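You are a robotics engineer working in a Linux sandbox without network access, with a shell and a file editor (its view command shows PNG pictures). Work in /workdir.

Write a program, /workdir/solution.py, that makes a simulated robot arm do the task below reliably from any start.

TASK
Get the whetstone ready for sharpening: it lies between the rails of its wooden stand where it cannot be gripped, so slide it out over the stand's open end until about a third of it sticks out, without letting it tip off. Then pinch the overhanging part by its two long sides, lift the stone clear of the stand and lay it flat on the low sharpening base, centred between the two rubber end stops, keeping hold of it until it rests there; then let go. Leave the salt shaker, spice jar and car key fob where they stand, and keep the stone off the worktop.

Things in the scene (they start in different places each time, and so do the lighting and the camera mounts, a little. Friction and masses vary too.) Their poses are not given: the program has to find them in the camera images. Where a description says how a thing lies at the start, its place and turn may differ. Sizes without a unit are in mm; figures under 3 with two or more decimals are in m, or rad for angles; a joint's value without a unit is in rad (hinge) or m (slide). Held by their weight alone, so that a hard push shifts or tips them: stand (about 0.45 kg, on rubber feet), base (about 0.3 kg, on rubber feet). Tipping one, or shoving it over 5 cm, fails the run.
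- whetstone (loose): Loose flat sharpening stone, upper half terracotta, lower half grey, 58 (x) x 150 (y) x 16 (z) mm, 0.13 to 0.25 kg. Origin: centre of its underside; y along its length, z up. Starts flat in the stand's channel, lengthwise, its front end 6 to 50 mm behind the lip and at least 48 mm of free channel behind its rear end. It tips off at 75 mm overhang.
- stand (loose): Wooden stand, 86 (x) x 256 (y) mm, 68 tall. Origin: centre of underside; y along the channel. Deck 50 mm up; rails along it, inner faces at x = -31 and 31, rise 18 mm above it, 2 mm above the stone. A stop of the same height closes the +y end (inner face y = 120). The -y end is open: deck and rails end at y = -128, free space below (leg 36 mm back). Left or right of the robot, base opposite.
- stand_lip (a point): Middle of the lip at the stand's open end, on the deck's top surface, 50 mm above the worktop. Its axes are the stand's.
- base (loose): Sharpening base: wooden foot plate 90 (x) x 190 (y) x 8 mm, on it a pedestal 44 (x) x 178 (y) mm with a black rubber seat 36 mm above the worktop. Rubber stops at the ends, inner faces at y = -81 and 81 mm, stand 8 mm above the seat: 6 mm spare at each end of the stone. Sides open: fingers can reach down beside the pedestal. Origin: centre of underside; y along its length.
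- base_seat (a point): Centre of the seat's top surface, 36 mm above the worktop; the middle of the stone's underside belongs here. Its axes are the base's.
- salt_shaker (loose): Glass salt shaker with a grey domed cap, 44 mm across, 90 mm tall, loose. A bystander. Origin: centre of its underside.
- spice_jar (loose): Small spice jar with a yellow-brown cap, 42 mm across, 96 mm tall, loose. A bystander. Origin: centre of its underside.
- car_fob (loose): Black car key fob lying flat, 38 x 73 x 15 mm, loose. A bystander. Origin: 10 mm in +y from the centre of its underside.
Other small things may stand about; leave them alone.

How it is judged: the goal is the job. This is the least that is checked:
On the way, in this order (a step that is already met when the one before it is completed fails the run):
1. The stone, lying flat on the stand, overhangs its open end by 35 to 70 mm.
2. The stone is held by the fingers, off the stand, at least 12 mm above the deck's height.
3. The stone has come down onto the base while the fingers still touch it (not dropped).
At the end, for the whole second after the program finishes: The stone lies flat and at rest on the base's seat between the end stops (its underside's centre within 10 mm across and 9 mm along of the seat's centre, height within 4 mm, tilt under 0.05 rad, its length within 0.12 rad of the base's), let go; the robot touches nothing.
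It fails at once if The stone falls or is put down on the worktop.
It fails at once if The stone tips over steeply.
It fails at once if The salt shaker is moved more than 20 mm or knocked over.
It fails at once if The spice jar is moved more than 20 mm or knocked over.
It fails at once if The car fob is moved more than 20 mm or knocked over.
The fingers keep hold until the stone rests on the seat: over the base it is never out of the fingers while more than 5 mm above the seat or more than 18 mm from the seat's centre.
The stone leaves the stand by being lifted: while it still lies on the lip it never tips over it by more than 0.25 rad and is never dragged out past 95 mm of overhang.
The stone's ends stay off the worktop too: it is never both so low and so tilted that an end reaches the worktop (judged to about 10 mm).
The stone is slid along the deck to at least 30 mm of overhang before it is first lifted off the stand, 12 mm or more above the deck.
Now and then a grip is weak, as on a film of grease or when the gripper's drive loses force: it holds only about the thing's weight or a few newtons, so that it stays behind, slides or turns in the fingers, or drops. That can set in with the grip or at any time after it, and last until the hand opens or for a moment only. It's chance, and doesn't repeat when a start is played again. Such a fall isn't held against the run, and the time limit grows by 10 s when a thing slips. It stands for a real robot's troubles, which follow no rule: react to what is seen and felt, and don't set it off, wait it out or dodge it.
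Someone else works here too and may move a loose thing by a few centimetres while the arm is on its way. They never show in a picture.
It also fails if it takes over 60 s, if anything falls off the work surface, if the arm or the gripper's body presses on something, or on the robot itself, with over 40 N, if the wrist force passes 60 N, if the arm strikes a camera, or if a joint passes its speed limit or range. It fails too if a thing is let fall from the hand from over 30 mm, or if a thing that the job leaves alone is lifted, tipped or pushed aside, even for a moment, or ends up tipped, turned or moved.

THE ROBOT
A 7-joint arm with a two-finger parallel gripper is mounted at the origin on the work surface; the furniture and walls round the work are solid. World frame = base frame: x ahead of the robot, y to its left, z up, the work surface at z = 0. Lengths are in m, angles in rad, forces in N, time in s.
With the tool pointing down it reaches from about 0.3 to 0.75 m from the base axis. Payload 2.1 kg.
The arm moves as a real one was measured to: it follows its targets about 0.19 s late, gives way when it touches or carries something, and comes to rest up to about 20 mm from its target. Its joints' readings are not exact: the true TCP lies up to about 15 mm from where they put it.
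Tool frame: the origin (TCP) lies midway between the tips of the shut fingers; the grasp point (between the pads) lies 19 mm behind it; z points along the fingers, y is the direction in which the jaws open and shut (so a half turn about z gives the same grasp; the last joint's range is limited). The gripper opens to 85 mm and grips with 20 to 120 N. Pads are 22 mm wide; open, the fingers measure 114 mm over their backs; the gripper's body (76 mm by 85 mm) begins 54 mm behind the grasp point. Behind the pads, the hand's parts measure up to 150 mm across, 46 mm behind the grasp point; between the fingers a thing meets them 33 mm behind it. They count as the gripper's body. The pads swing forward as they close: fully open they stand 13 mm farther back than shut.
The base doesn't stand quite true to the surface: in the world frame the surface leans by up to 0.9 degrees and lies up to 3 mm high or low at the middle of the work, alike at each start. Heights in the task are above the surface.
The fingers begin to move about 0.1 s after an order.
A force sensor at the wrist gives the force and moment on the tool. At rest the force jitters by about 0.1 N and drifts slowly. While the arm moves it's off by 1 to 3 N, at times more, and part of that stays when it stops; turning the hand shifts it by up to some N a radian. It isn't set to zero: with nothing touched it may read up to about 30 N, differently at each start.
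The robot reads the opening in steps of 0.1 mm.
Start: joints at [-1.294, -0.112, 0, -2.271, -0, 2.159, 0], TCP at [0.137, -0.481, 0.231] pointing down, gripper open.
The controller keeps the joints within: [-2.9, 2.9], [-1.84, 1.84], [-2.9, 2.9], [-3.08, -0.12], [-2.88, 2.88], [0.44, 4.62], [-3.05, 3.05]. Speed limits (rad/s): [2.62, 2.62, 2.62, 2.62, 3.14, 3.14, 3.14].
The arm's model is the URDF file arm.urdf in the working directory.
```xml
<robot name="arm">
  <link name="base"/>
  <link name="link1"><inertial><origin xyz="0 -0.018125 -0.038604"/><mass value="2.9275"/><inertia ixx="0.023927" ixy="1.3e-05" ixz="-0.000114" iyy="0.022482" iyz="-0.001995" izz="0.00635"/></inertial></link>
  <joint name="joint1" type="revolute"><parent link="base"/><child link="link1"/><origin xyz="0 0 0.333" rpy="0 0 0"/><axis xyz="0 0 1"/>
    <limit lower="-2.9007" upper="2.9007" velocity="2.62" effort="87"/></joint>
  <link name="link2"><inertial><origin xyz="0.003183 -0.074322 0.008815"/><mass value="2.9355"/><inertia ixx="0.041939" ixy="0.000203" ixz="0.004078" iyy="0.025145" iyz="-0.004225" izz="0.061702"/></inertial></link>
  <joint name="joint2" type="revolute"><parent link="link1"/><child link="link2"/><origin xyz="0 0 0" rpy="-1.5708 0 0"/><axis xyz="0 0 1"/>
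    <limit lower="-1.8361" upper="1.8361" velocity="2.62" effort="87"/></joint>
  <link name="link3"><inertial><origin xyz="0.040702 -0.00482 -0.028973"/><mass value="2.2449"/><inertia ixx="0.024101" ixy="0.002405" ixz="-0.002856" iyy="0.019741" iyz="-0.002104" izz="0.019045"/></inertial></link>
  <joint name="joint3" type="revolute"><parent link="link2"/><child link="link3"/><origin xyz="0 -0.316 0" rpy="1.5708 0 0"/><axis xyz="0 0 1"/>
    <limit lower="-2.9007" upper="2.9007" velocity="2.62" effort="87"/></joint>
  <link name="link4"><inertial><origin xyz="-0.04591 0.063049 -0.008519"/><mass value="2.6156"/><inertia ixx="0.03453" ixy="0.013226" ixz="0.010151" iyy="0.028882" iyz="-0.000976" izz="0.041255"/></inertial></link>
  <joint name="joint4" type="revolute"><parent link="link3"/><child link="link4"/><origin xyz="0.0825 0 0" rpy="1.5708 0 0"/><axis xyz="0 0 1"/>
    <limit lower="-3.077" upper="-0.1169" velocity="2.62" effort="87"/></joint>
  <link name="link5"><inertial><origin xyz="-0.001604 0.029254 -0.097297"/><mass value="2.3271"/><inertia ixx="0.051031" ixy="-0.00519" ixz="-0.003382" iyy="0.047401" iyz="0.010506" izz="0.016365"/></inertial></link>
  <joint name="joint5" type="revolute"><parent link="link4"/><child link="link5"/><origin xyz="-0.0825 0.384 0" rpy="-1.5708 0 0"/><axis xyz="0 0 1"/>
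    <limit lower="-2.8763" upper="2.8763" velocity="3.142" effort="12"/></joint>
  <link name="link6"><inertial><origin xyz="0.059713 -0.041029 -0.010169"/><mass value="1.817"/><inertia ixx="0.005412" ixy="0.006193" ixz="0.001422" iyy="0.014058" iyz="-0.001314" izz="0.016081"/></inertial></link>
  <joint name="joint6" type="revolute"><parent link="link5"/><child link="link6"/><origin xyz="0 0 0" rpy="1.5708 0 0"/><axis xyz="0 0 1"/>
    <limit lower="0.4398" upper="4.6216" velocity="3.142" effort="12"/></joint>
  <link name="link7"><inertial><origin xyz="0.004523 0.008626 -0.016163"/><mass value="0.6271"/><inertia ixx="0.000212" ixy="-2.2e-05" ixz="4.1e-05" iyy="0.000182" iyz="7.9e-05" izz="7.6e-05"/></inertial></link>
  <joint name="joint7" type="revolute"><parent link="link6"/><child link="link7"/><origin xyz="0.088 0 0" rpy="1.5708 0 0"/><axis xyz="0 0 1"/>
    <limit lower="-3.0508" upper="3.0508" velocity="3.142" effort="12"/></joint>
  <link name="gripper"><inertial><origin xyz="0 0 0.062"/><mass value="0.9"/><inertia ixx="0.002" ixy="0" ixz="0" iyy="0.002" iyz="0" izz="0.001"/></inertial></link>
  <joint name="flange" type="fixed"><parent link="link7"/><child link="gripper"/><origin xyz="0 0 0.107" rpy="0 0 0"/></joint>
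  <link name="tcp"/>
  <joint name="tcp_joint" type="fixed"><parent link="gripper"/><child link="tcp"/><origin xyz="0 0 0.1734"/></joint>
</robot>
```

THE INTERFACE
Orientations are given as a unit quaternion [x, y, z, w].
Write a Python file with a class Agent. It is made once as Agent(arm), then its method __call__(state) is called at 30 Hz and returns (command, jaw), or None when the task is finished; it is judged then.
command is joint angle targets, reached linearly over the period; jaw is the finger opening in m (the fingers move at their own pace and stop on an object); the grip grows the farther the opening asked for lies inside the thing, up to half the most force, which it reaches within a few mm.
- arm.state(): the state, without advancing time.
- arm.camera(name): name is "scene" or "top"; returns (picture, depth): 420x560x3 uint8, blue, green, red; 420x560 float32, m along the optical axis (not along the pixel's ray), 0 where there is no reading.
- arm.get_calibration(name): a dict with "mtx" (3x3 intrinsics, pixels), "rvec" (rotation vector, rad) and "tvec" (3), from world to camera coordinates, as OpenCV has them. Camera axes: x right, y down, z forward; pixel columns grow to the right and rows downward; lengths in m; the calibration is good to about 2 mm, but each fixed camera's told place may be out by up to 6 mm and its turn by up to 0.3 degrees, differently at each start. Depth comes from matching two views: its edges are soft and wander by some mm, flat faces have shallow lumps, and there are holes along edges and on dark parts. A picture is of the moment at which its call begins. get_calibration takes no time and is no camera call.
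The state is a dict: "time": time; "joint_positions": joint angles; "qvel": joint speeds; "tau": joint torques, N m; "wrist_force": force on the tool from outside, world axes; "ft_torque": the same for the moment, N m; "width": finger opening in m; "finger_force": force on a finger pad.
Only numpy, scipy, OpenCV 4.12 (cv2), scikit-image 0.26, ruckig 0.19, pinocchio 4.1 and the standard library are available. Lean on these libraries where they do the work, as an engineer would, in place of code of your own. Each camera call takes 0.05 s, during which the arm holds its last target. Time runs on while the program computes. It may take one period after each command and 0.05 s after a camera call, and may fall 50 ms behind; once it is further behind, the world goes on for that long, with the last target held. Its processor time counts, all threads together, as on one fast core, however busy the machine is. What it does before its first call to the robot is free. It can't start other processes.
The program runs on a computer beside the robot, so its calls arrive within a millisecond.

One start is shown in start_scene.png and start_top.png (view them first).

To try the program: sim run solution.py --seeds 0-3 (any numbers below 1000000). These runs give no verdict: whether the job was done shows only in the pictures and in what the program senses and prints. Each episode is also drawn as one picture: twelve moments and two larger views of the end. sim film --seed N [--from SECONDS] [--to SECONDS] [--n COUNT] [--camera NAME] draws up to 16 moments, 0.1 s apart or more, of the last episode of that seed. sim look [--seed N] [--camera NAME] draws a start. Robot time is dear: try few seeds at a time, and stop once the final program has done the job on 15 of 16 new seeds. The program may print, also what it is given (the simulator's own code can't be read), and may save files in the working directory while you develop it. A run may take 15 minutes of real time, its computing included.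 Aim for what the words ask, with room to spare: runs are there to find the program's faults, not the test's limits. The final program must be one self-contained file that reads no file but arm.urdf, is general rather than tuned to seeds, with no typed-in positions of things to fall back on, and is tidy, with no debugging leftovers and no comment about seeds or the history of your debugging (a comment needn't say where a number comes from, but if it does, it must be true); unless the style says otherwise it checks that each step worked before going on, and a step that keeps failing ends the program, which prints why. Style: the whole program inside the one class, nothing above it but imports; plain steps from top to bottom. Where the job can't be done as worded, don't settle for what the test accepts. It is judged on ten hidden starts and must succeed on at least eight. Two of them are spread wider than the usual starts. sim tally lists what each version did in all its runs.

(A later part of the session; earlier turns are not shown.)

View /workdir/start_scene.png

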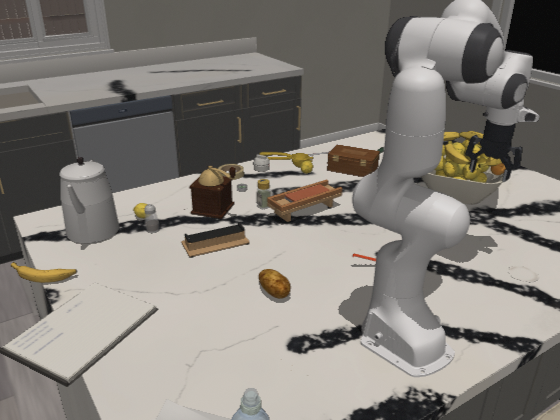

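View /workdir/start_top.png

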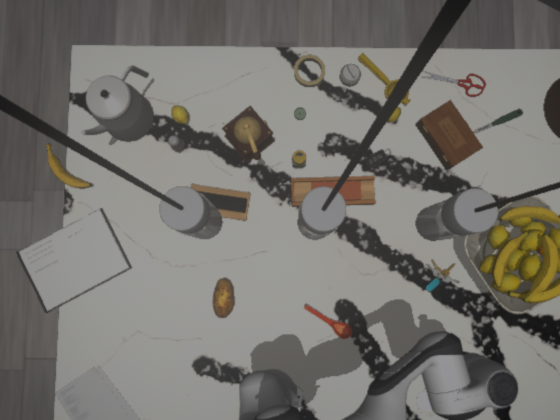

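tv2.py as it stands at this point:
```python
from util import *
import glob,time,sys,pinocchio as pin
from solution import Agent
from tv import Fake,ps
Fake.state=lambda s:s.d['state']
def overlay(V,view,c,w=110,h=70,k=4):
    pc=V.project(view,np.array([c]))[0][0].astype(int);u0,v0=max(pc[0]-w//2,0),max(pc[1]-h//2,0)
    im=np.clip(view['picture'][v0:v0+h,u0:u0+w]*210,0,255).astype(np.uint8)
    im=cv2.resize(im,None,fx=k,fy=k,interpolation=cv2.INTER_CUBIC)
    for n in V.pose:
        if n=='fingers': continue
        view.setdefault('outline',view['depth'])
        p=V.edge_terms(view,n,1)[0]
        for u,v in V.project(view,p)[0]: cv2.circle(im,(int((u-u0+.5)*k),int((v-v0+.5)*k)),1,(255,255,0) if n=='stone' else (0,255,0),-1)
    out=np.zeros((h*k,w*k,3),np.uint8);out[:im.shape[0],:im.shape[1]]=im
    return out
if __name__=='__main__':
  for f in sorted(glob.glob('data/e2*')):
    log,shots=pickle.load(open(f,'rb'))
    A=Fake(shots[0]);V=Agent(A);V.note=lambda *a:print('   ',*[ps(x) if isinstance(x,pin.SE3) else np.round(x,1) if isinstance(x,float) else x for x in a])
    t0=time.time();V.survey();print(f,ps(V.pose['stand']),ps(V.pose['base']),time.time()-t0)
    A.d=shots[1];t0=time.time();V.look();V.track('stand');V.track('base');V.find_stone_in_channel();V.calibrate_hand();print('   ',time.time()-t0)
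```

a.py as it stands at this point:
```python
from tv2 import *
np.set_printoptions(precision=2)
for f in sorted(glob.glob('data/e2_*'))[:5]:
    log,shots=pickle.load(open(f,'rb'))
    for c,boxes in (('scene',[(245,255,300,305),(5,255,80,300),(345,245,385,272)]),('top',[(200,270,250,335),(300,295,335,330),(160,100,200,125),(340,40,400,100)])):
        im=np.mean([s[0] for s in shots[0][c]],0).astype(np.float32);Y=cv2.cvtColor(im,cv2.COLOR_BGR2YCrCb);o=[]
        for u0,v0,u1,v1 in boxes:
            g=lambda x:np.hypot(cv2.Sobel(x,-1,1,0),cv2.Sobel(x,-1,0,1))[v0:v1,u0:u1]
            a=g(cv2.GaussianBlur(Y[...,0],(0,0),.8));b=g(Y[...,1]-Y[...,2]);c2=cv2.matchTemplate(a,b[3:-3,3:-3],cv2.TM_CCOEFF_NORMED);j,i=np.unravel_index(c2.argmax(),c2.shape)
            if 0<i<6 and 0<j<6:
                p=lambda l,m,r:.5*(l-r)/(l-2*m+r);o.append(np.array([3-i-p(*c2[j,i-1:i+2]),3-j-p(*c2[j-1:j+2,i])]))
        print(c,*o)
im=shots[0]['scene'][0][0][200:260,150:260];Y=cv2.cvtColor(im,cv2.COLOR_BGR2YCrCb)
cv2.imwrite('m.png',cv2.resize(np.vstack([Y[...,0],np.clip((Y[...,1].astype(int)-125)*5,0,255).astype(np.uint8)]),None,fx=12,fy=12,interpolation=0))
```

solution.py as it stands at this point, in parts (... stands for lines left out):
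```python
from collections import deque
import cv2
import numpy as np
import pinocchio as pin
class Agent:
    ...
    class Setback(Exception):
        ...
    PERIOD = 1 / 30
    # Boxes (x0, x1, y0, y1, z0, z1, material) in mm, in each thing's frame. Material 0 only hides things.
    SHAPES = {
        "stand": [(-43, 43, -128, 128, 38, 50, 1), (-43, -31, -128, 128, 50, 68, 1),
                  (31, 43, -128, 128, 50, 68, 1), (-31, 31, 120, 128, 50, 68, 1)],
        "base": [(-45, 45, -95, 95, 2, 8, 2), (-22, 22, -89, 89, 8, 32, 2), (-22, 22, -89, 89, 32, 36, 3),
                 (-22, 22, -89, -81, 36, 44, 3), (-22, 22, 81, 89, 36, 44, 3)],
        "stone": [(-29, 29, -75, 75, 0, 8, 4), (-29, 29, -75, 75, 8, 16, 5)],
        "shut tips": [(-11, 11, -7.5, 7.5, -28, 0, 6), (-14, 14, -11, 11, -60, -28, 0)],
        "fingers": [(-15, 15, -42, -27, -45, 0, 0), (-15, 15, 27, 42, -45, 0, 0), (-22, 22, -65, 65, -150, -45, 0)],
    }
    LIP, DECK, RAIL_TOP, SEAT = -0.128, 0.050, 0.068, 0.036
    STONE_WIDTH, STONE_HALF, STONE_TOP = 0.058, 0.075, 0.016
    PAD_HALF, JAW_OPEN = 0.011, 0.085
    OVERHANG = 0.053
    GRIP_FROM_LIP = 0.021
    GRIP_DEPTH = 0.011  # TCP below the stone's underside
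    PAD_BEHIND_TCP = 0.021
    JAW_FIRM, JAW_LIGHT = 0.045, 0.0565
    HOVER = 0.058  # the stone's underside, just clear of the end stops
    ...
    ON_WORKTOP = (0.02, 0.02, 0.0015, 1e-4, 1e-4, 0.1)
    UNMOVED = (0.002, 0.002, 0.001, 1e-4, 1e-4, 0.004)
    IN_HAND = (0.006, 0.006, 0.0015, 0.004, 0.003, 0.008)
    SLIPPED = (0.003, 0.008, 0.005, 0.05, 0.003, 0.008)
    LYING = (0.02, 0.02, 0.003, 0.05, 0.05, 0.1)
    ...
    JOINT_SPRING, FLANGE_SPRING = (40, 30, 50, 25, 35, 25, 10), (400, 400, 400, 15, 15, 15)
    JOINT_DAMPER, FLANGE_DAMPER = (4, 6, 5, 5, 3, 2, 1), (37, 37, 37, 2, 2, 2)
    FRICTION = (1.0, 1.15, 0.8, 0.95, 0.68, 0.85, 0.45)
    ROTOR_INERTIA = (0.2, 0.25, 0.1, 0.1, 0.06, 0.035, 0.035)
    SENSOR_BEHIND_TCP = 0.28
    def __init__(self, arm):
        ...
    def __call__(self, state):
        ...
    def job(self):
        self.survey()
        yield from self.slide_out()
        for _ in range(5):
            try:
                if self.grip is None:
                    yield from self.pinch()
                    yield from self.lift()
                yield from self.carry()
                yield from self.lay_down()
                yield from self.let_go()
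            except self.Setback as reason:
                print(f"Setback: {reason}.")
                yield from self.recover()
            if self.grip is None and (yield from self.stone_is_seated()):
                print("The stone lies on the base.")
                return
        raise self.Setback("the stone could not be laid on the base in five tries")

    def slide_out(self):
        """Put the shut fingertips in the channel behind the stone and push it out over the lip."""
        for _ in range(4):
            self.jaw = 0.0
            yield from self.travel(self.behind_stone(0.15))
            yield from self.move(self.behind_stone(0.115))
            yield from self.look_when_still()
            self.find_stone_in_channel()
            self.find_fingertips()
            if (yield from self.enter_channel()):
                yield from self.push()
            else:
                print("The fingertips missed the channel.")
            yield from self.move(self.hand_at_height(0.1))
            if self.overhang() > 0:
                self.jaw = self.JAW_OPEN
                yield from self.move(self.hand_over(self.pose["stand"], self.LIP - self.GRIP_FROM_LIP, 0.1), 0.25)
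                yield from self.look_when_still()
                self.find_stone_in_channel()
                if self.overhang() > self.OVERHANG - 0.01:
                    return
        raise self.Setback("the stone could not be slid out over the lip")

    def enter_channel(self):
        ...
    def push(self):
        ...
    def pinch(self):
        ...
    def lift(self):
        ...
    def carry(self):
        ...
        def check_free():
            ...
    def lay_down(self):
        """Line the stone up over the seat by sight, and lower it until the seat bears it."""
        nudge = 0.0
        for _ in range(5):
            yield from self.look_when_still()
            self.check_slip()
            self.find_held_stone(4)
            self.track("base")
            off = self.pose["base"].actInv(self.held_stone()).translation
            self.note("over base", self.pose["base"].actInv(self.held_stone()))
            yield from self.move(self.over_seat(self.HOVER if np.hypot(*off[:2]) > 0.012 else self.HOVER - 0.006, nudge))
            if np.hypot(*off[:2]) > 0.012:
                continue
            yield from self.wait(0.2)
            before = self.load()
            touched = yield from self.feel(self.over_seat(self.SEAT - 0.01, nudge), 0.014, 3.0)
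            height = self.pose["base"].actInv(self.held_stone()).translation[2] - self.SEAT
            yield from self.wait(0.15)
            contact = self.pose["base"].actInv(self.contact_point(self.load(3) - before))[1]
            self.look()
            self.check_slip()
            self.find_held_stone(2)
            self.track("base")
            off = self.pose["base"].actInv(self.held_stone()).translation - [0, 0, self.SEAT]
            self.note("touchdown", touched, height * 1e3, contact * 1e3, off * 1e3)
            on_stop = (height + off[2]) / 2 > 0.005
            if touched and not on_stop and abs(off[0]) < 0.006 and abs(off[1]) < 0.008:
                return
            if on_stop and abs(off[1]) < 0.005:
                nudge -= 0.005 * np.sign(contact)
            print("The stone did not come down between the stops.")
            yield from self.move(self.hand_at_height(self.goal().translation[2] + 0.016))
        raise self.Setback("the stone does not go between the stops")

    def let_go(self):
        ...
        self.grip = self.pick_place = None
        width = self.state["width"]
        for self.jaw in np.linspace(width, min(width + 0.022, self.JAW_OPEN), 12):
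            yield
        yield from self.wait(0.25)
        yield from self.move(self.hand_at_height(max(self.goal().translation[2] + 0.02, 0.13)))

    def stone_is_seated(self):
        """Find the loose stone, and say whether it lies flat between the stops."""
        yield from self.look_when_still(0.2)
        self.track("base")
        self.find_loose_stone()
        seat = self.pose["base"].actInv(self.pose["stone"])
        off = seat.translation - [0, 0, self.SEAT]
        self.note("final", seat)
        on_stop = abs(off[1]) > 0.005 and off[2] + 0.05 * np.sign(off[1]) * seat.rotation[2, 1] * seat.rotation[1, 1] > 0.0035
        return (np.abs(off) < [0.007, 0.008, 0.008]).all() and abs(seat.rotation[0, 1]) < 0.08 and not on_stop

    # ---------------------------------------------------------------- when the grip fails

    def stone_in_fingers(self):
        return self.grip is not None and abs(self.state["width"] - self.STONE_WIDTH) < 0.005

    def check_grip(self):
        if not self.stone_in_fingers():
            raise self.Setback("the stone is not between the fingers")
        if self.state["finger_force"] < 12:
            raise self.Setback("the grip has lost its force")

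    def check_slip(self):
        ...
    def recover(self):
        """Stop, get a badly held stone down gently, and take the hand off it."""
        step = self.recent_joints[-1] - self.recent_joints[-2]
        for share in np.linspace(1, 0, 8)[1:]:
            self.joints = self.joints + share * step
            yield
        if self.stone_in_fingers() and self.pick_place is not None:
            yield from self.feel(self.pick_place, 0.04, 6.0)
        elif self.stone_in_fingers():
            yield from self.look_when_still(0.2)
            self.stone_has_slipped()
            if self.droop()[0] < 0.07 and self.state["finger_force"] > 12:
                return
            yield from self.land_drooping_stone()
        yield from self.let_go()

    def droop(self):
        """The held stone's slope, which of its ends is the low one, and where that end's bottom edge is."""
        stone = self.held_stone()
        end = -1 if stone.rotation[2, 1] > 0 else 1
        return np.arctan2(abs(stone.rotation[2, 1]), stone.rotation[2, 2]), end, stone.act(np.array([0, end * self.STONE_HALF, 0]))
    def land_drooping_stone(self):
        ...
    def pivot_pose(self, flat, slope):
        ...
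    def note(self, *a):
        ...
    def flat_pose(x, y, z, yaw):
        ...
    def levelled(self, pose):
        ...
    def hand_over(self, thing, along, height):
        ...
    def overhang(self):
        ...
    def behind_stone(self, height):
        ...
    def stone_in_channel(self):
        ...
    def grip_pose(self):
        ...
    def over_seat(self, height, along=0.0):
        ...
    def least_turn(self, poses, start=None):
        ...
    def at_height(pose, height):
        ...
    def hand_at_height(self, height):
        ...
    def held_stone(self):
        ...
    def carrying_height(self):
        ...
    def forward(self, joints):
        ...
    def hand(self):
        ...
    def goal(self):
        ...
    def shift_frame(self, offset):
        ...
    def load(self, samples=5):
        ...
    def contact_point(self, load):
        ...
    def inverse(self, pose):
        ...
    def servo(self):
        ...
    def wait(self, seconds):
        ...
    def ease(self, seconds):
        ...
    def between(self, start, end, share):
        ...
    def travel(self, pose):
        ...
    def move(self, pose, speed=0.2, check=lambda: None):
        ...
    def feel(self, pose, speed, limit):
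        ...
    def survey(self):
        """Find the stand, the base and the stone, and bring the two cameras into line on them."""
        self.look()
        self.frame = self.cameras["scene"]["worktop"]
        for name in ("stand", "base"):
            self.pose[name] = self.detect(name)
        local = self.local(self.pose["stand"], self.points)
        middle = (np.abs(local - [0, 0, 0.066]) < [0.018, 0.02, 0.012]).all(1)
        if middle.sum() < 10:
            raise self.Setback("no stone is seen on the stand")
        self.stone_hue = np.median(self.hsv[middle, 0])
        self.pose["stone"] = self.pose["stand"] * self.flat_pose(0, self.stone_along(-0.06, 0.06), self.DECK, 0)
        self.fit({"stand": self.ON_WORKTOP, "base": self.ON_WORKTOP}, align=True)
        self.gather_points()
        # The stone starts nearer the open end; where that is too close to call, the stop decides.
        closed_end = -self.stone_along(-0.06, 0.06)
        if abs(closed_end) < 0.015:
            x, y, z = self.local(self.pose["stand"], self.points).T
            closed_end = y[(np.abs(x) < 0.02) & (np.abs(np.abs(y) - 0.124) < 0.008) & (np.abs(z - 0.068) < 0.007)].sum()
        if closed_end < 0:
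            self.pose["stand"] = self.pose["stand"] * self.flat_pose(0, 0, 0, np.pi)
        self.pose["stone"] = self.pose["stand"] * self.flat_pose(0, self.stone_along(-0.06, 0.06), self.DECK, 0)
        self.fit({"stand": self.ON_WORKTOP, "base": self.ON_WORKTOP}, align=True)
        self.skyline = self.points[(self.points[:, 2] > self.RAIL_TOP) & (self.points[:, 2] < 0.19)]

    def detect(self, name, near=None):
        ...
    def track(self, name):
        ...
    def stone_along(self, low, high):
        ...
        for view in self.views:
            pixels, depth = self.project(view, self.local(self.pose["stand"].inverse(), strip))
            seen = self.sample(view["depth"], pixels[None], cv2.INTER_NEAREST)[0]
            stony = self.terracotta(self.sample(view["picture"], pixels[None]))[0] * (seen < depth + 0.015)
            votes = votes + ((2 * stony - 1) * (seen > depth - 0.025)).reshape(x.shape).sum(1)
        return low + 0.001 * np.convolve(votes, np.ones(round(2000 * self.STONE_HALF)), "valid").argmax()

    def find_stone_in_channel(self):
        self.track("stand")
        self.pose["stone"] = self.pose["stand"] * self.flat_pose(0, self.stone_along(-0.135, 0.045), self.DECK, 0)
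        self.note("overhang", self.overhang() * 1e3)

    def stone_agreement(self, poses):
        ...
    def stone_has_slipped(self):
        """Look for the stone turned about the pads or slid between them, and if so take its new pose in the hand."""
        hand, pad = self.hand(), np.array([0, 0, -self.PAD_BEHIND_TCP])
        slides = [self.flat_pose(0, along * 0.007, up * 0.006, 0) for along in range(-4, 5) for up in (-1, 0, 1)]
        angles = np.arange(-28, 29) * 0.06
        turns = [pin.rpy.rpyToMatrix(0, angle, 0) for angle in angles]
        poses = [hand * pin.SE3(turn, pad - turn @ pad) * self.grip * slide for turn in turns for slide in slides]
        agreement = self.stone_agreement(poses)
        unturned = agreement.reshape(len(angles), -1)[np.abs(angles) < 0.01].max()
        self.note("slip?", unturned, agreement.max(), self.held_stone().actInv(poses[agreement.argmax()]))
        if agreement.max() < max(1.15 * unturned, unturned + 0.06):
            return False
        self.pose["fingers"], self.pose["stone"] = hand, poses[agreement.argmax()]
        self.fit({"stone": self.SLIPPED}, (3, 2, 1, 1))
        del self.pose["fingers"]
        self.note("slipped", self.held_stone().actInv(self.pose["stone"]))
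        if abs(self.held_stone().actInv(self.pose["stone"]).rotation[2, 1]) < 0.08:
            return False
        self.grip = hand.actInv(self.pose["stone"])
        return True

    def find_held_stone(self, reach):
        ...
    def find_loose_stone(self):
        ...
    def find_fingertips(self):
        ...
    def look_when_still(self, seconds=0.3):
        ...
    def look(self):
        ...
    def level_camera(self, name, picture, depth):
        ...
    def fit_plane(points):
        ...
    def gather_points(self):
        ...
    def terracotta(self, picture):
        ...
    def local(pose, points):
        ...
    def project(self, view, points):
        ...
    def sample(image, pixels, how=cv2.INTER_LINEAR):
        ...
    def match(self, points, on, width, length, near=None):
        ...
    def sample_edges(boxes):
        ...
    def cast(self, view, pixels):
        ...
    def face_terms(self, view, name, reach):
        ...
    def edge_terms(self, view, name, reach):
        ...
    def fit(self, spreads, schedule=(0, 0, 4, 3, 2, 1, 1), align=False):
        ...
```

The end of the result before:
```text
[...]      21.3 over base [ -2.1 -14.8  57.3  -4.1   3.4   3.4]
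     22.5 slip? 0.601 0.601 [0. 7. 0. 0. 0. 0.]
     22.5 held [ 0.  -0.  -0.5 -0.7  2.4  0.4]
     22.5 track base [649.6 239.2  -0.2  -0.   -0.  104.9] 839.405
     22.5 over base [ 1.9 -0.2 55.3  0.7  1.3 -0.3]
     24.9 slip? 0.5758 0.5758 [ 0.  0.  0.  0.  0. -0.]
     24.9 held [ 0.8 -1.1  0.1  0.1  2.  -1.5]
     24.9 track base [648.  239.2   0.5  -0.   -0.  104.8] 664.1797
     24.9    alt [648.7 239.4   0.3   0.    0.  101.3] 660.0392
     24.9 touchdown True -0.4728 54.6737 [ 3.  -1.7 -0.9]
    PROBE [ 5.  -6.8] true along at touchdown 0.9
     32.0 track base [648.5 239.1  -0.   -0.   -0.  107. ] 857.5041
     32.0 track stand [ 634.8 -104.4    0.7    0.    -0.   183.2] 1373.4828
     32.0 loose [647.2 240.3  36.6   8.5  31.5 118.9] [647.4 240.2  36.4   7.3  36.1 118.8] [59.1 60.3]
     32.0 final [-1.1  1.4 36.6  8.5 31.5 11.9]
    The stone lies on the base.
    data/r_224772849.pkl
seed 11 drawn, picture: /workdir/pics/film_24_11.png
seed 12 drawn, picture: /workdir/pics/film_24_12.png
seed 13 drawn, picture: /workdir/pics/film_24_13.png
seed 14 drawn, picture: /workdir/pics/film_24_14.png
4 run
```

```bash
cd /workdir; python3 - <<'E'
exec(open('ed.py').read())
rep('(-11, 11, -7.5, 7.5, -28, 0, 6)','(-11, 11, -7.5, 7.5, -28, -3, 6)')
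rep('self.behind_stone(0.15))','self.behind_stone(0.22))')
rep('(self.points[:, 2] < 0.19)','(self.points[:, 2] < 0.25)')
sub('''                yield from self.let_go()
            except''','''        raise self.Setback("the stone could not be laid''','''                yield from self.let_go()
                yield from self.check_seated()
                print("The stone lies on the base.")
                return
            except self.Setback as reason:
                print(f"Setback: {reason}.")
            yield from self.recover()
''')
sub('    def stone_is_seated','    # ---------------------------------------------------------------- when the grip','''    def check_seated(self):
        yield from self.look_when_still(0.2)
        self.track("base")
        self.pose["stone"] = self.at_height(self.levelled(self.pose["stone"]), self.pose["base"].translation[2] + self.SEAT)
        self.fit({"stone": self.FLAT}, (3, 2, 1, 1))
        seat, agreement = self.pose["base"].actInv(self.pose["stone"]), self.stone_agreement([self.pose["stone"]])[0]
        self.note("final", seat, agreement)
        if np.abs(seat.translation[:2]).max() > 0.008 or abs(seat.rotation[0, 1]) > 0.09 or agreement < -0.1:
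            raise self.Setback("the stone is not on the middle of the seat")

''')
rep('''    LYING = (''','''    FLAT = (0.006, 0.006, 0.001, 0.003, 0.003, 0.03)
    LYING = (''')
sub('''        if self.stone_in_fingers() and self.pick_place''','''    def droop''','''        if self.stone_in_fingers() and self.pick_place is not None:
            yield from self.feel(self.pick_place, 0.04, 6.0)
        elif self.stone_in_fingers():
            yield from self.look_when_still(0.2)
            on_way = np.linalg.norm(self.pose["base"].actInv(self.held_stone()).translation[:2]) > 0.03
            if not self.stone_has_slipped() and self.state["finger_force"] > self.LEAST_GRIP and on_way:
                return
            yield from self.land_drooping_stone()
        yield from self.let_go()
        yield from self.move(self.hand_at_height(max(self.goal().translation[2], 0.19)))
        yield from self.look_when_still(0.2)
        self.track("base")
        self.find_loose_stone()

''')
rep('self.state["finger_force"] < 12','self.state["finger_force"] < self.LEAST_GRIP')
rep('''    HOVER =''','''    LEAST_GRIP = 12.0
    HOVER =''')
rep('rotation[2, 1]) < 0.08:\n            return False','rotation[2, 1]) < 0.09:\n            return False')
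rep('''        for _ in range(5):
            yield from self.look_when_still()''','''        for _ in range(4):
            yield from self.look_when_still()''')
sub('''        votes = 0
''','''    def find_stone_in_channel''','''        strip, votes, length = self.local(self.pose["stand"].inverse(), strip), 0, round(2000 * self.STONE_HALF)
        for view in self.views:
            pixels, depth = self.project(view, strip)
            seen = self.sample(view["depth"], pixels[None], cv2.INTER_NEAREST)[0]
            hidden = (seen < depth - 0.025) & (seen > 0)
            stony = self.terracotta(self.sample(view["picture"], pixels[None]))[0]
            profile = ((2 * stony - 1) * ~hidden).reshape(x.shape).sum(1)
            # Seen aslant, the end face towards the camera adds a strip of terracotta.
            sight = self.pose["stand"].actInv(view["pose"].translation)
            end_face = round(5 * sight[1] / sight[2])
            totals = np.r_[0, np.cumsum(profile)]
            start = np.arange(len(totals) - length)
            votes += totals.take(start + length + max(end_face, 0), mode="clip") - totals.take(start + min(end_face, 0), mode="clip")
        return low + 0.001 * np.argmax(votes)

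''')
save()
E
cat > a.py <<'E'
from tv2 import *
for f in sorted(glob.glob('data/r_*')):
    log,shots=pickle.load(open(f,'rb'))
    A=Fake(shots[0]);V=Agent(A);V.survey();o=[V.overhang()]
    for d in shots[1:3]:
        A.d=d;V.look();V.find_stone_in_channel();o.append(V.overhang());P=V.pose['stone'];V.fit({'stone':(1e-4,.01,1e-4,1e-4,1e-4,1e-4)},(2,1,1));o.append(V.overhang());V.pose['stone']=P
    print(f,np.array(o)*1e3)
E
python3 a.py
```

View /workdir/pics/film_24_14.png

```text
data/r_224017257.pkl [-47.  -47.  -47.4  50.   50.3]
data/r_224018845.pkl [-37.1 -37.  -33.4  46.   46.2]
data/r_224362506.pkl [-43.  -43.  -40.9  49.   49.1]
data/r_224368390.pkl [-19.2 -21.  -19.2  54.   57.8]
data/r_224369767.pkl [-20.  -20.  -18.   49.   53.8]
data/r_224371884.pkl [-29.1 -29.  -27.   48.   48.8]
data/r_224768536.pkl [-5.4 -6.  -6.2 54.  54. ]
data/r_224771081.pkl [-21.5 -22.  -22.1  50.   49.8]
data/r_224772849.pkl [-42.2 -40.  -37.8  52.   52.8]
data/r_224773692.pkl [-18.7 -19.  -18.4  50.   51.8]
```

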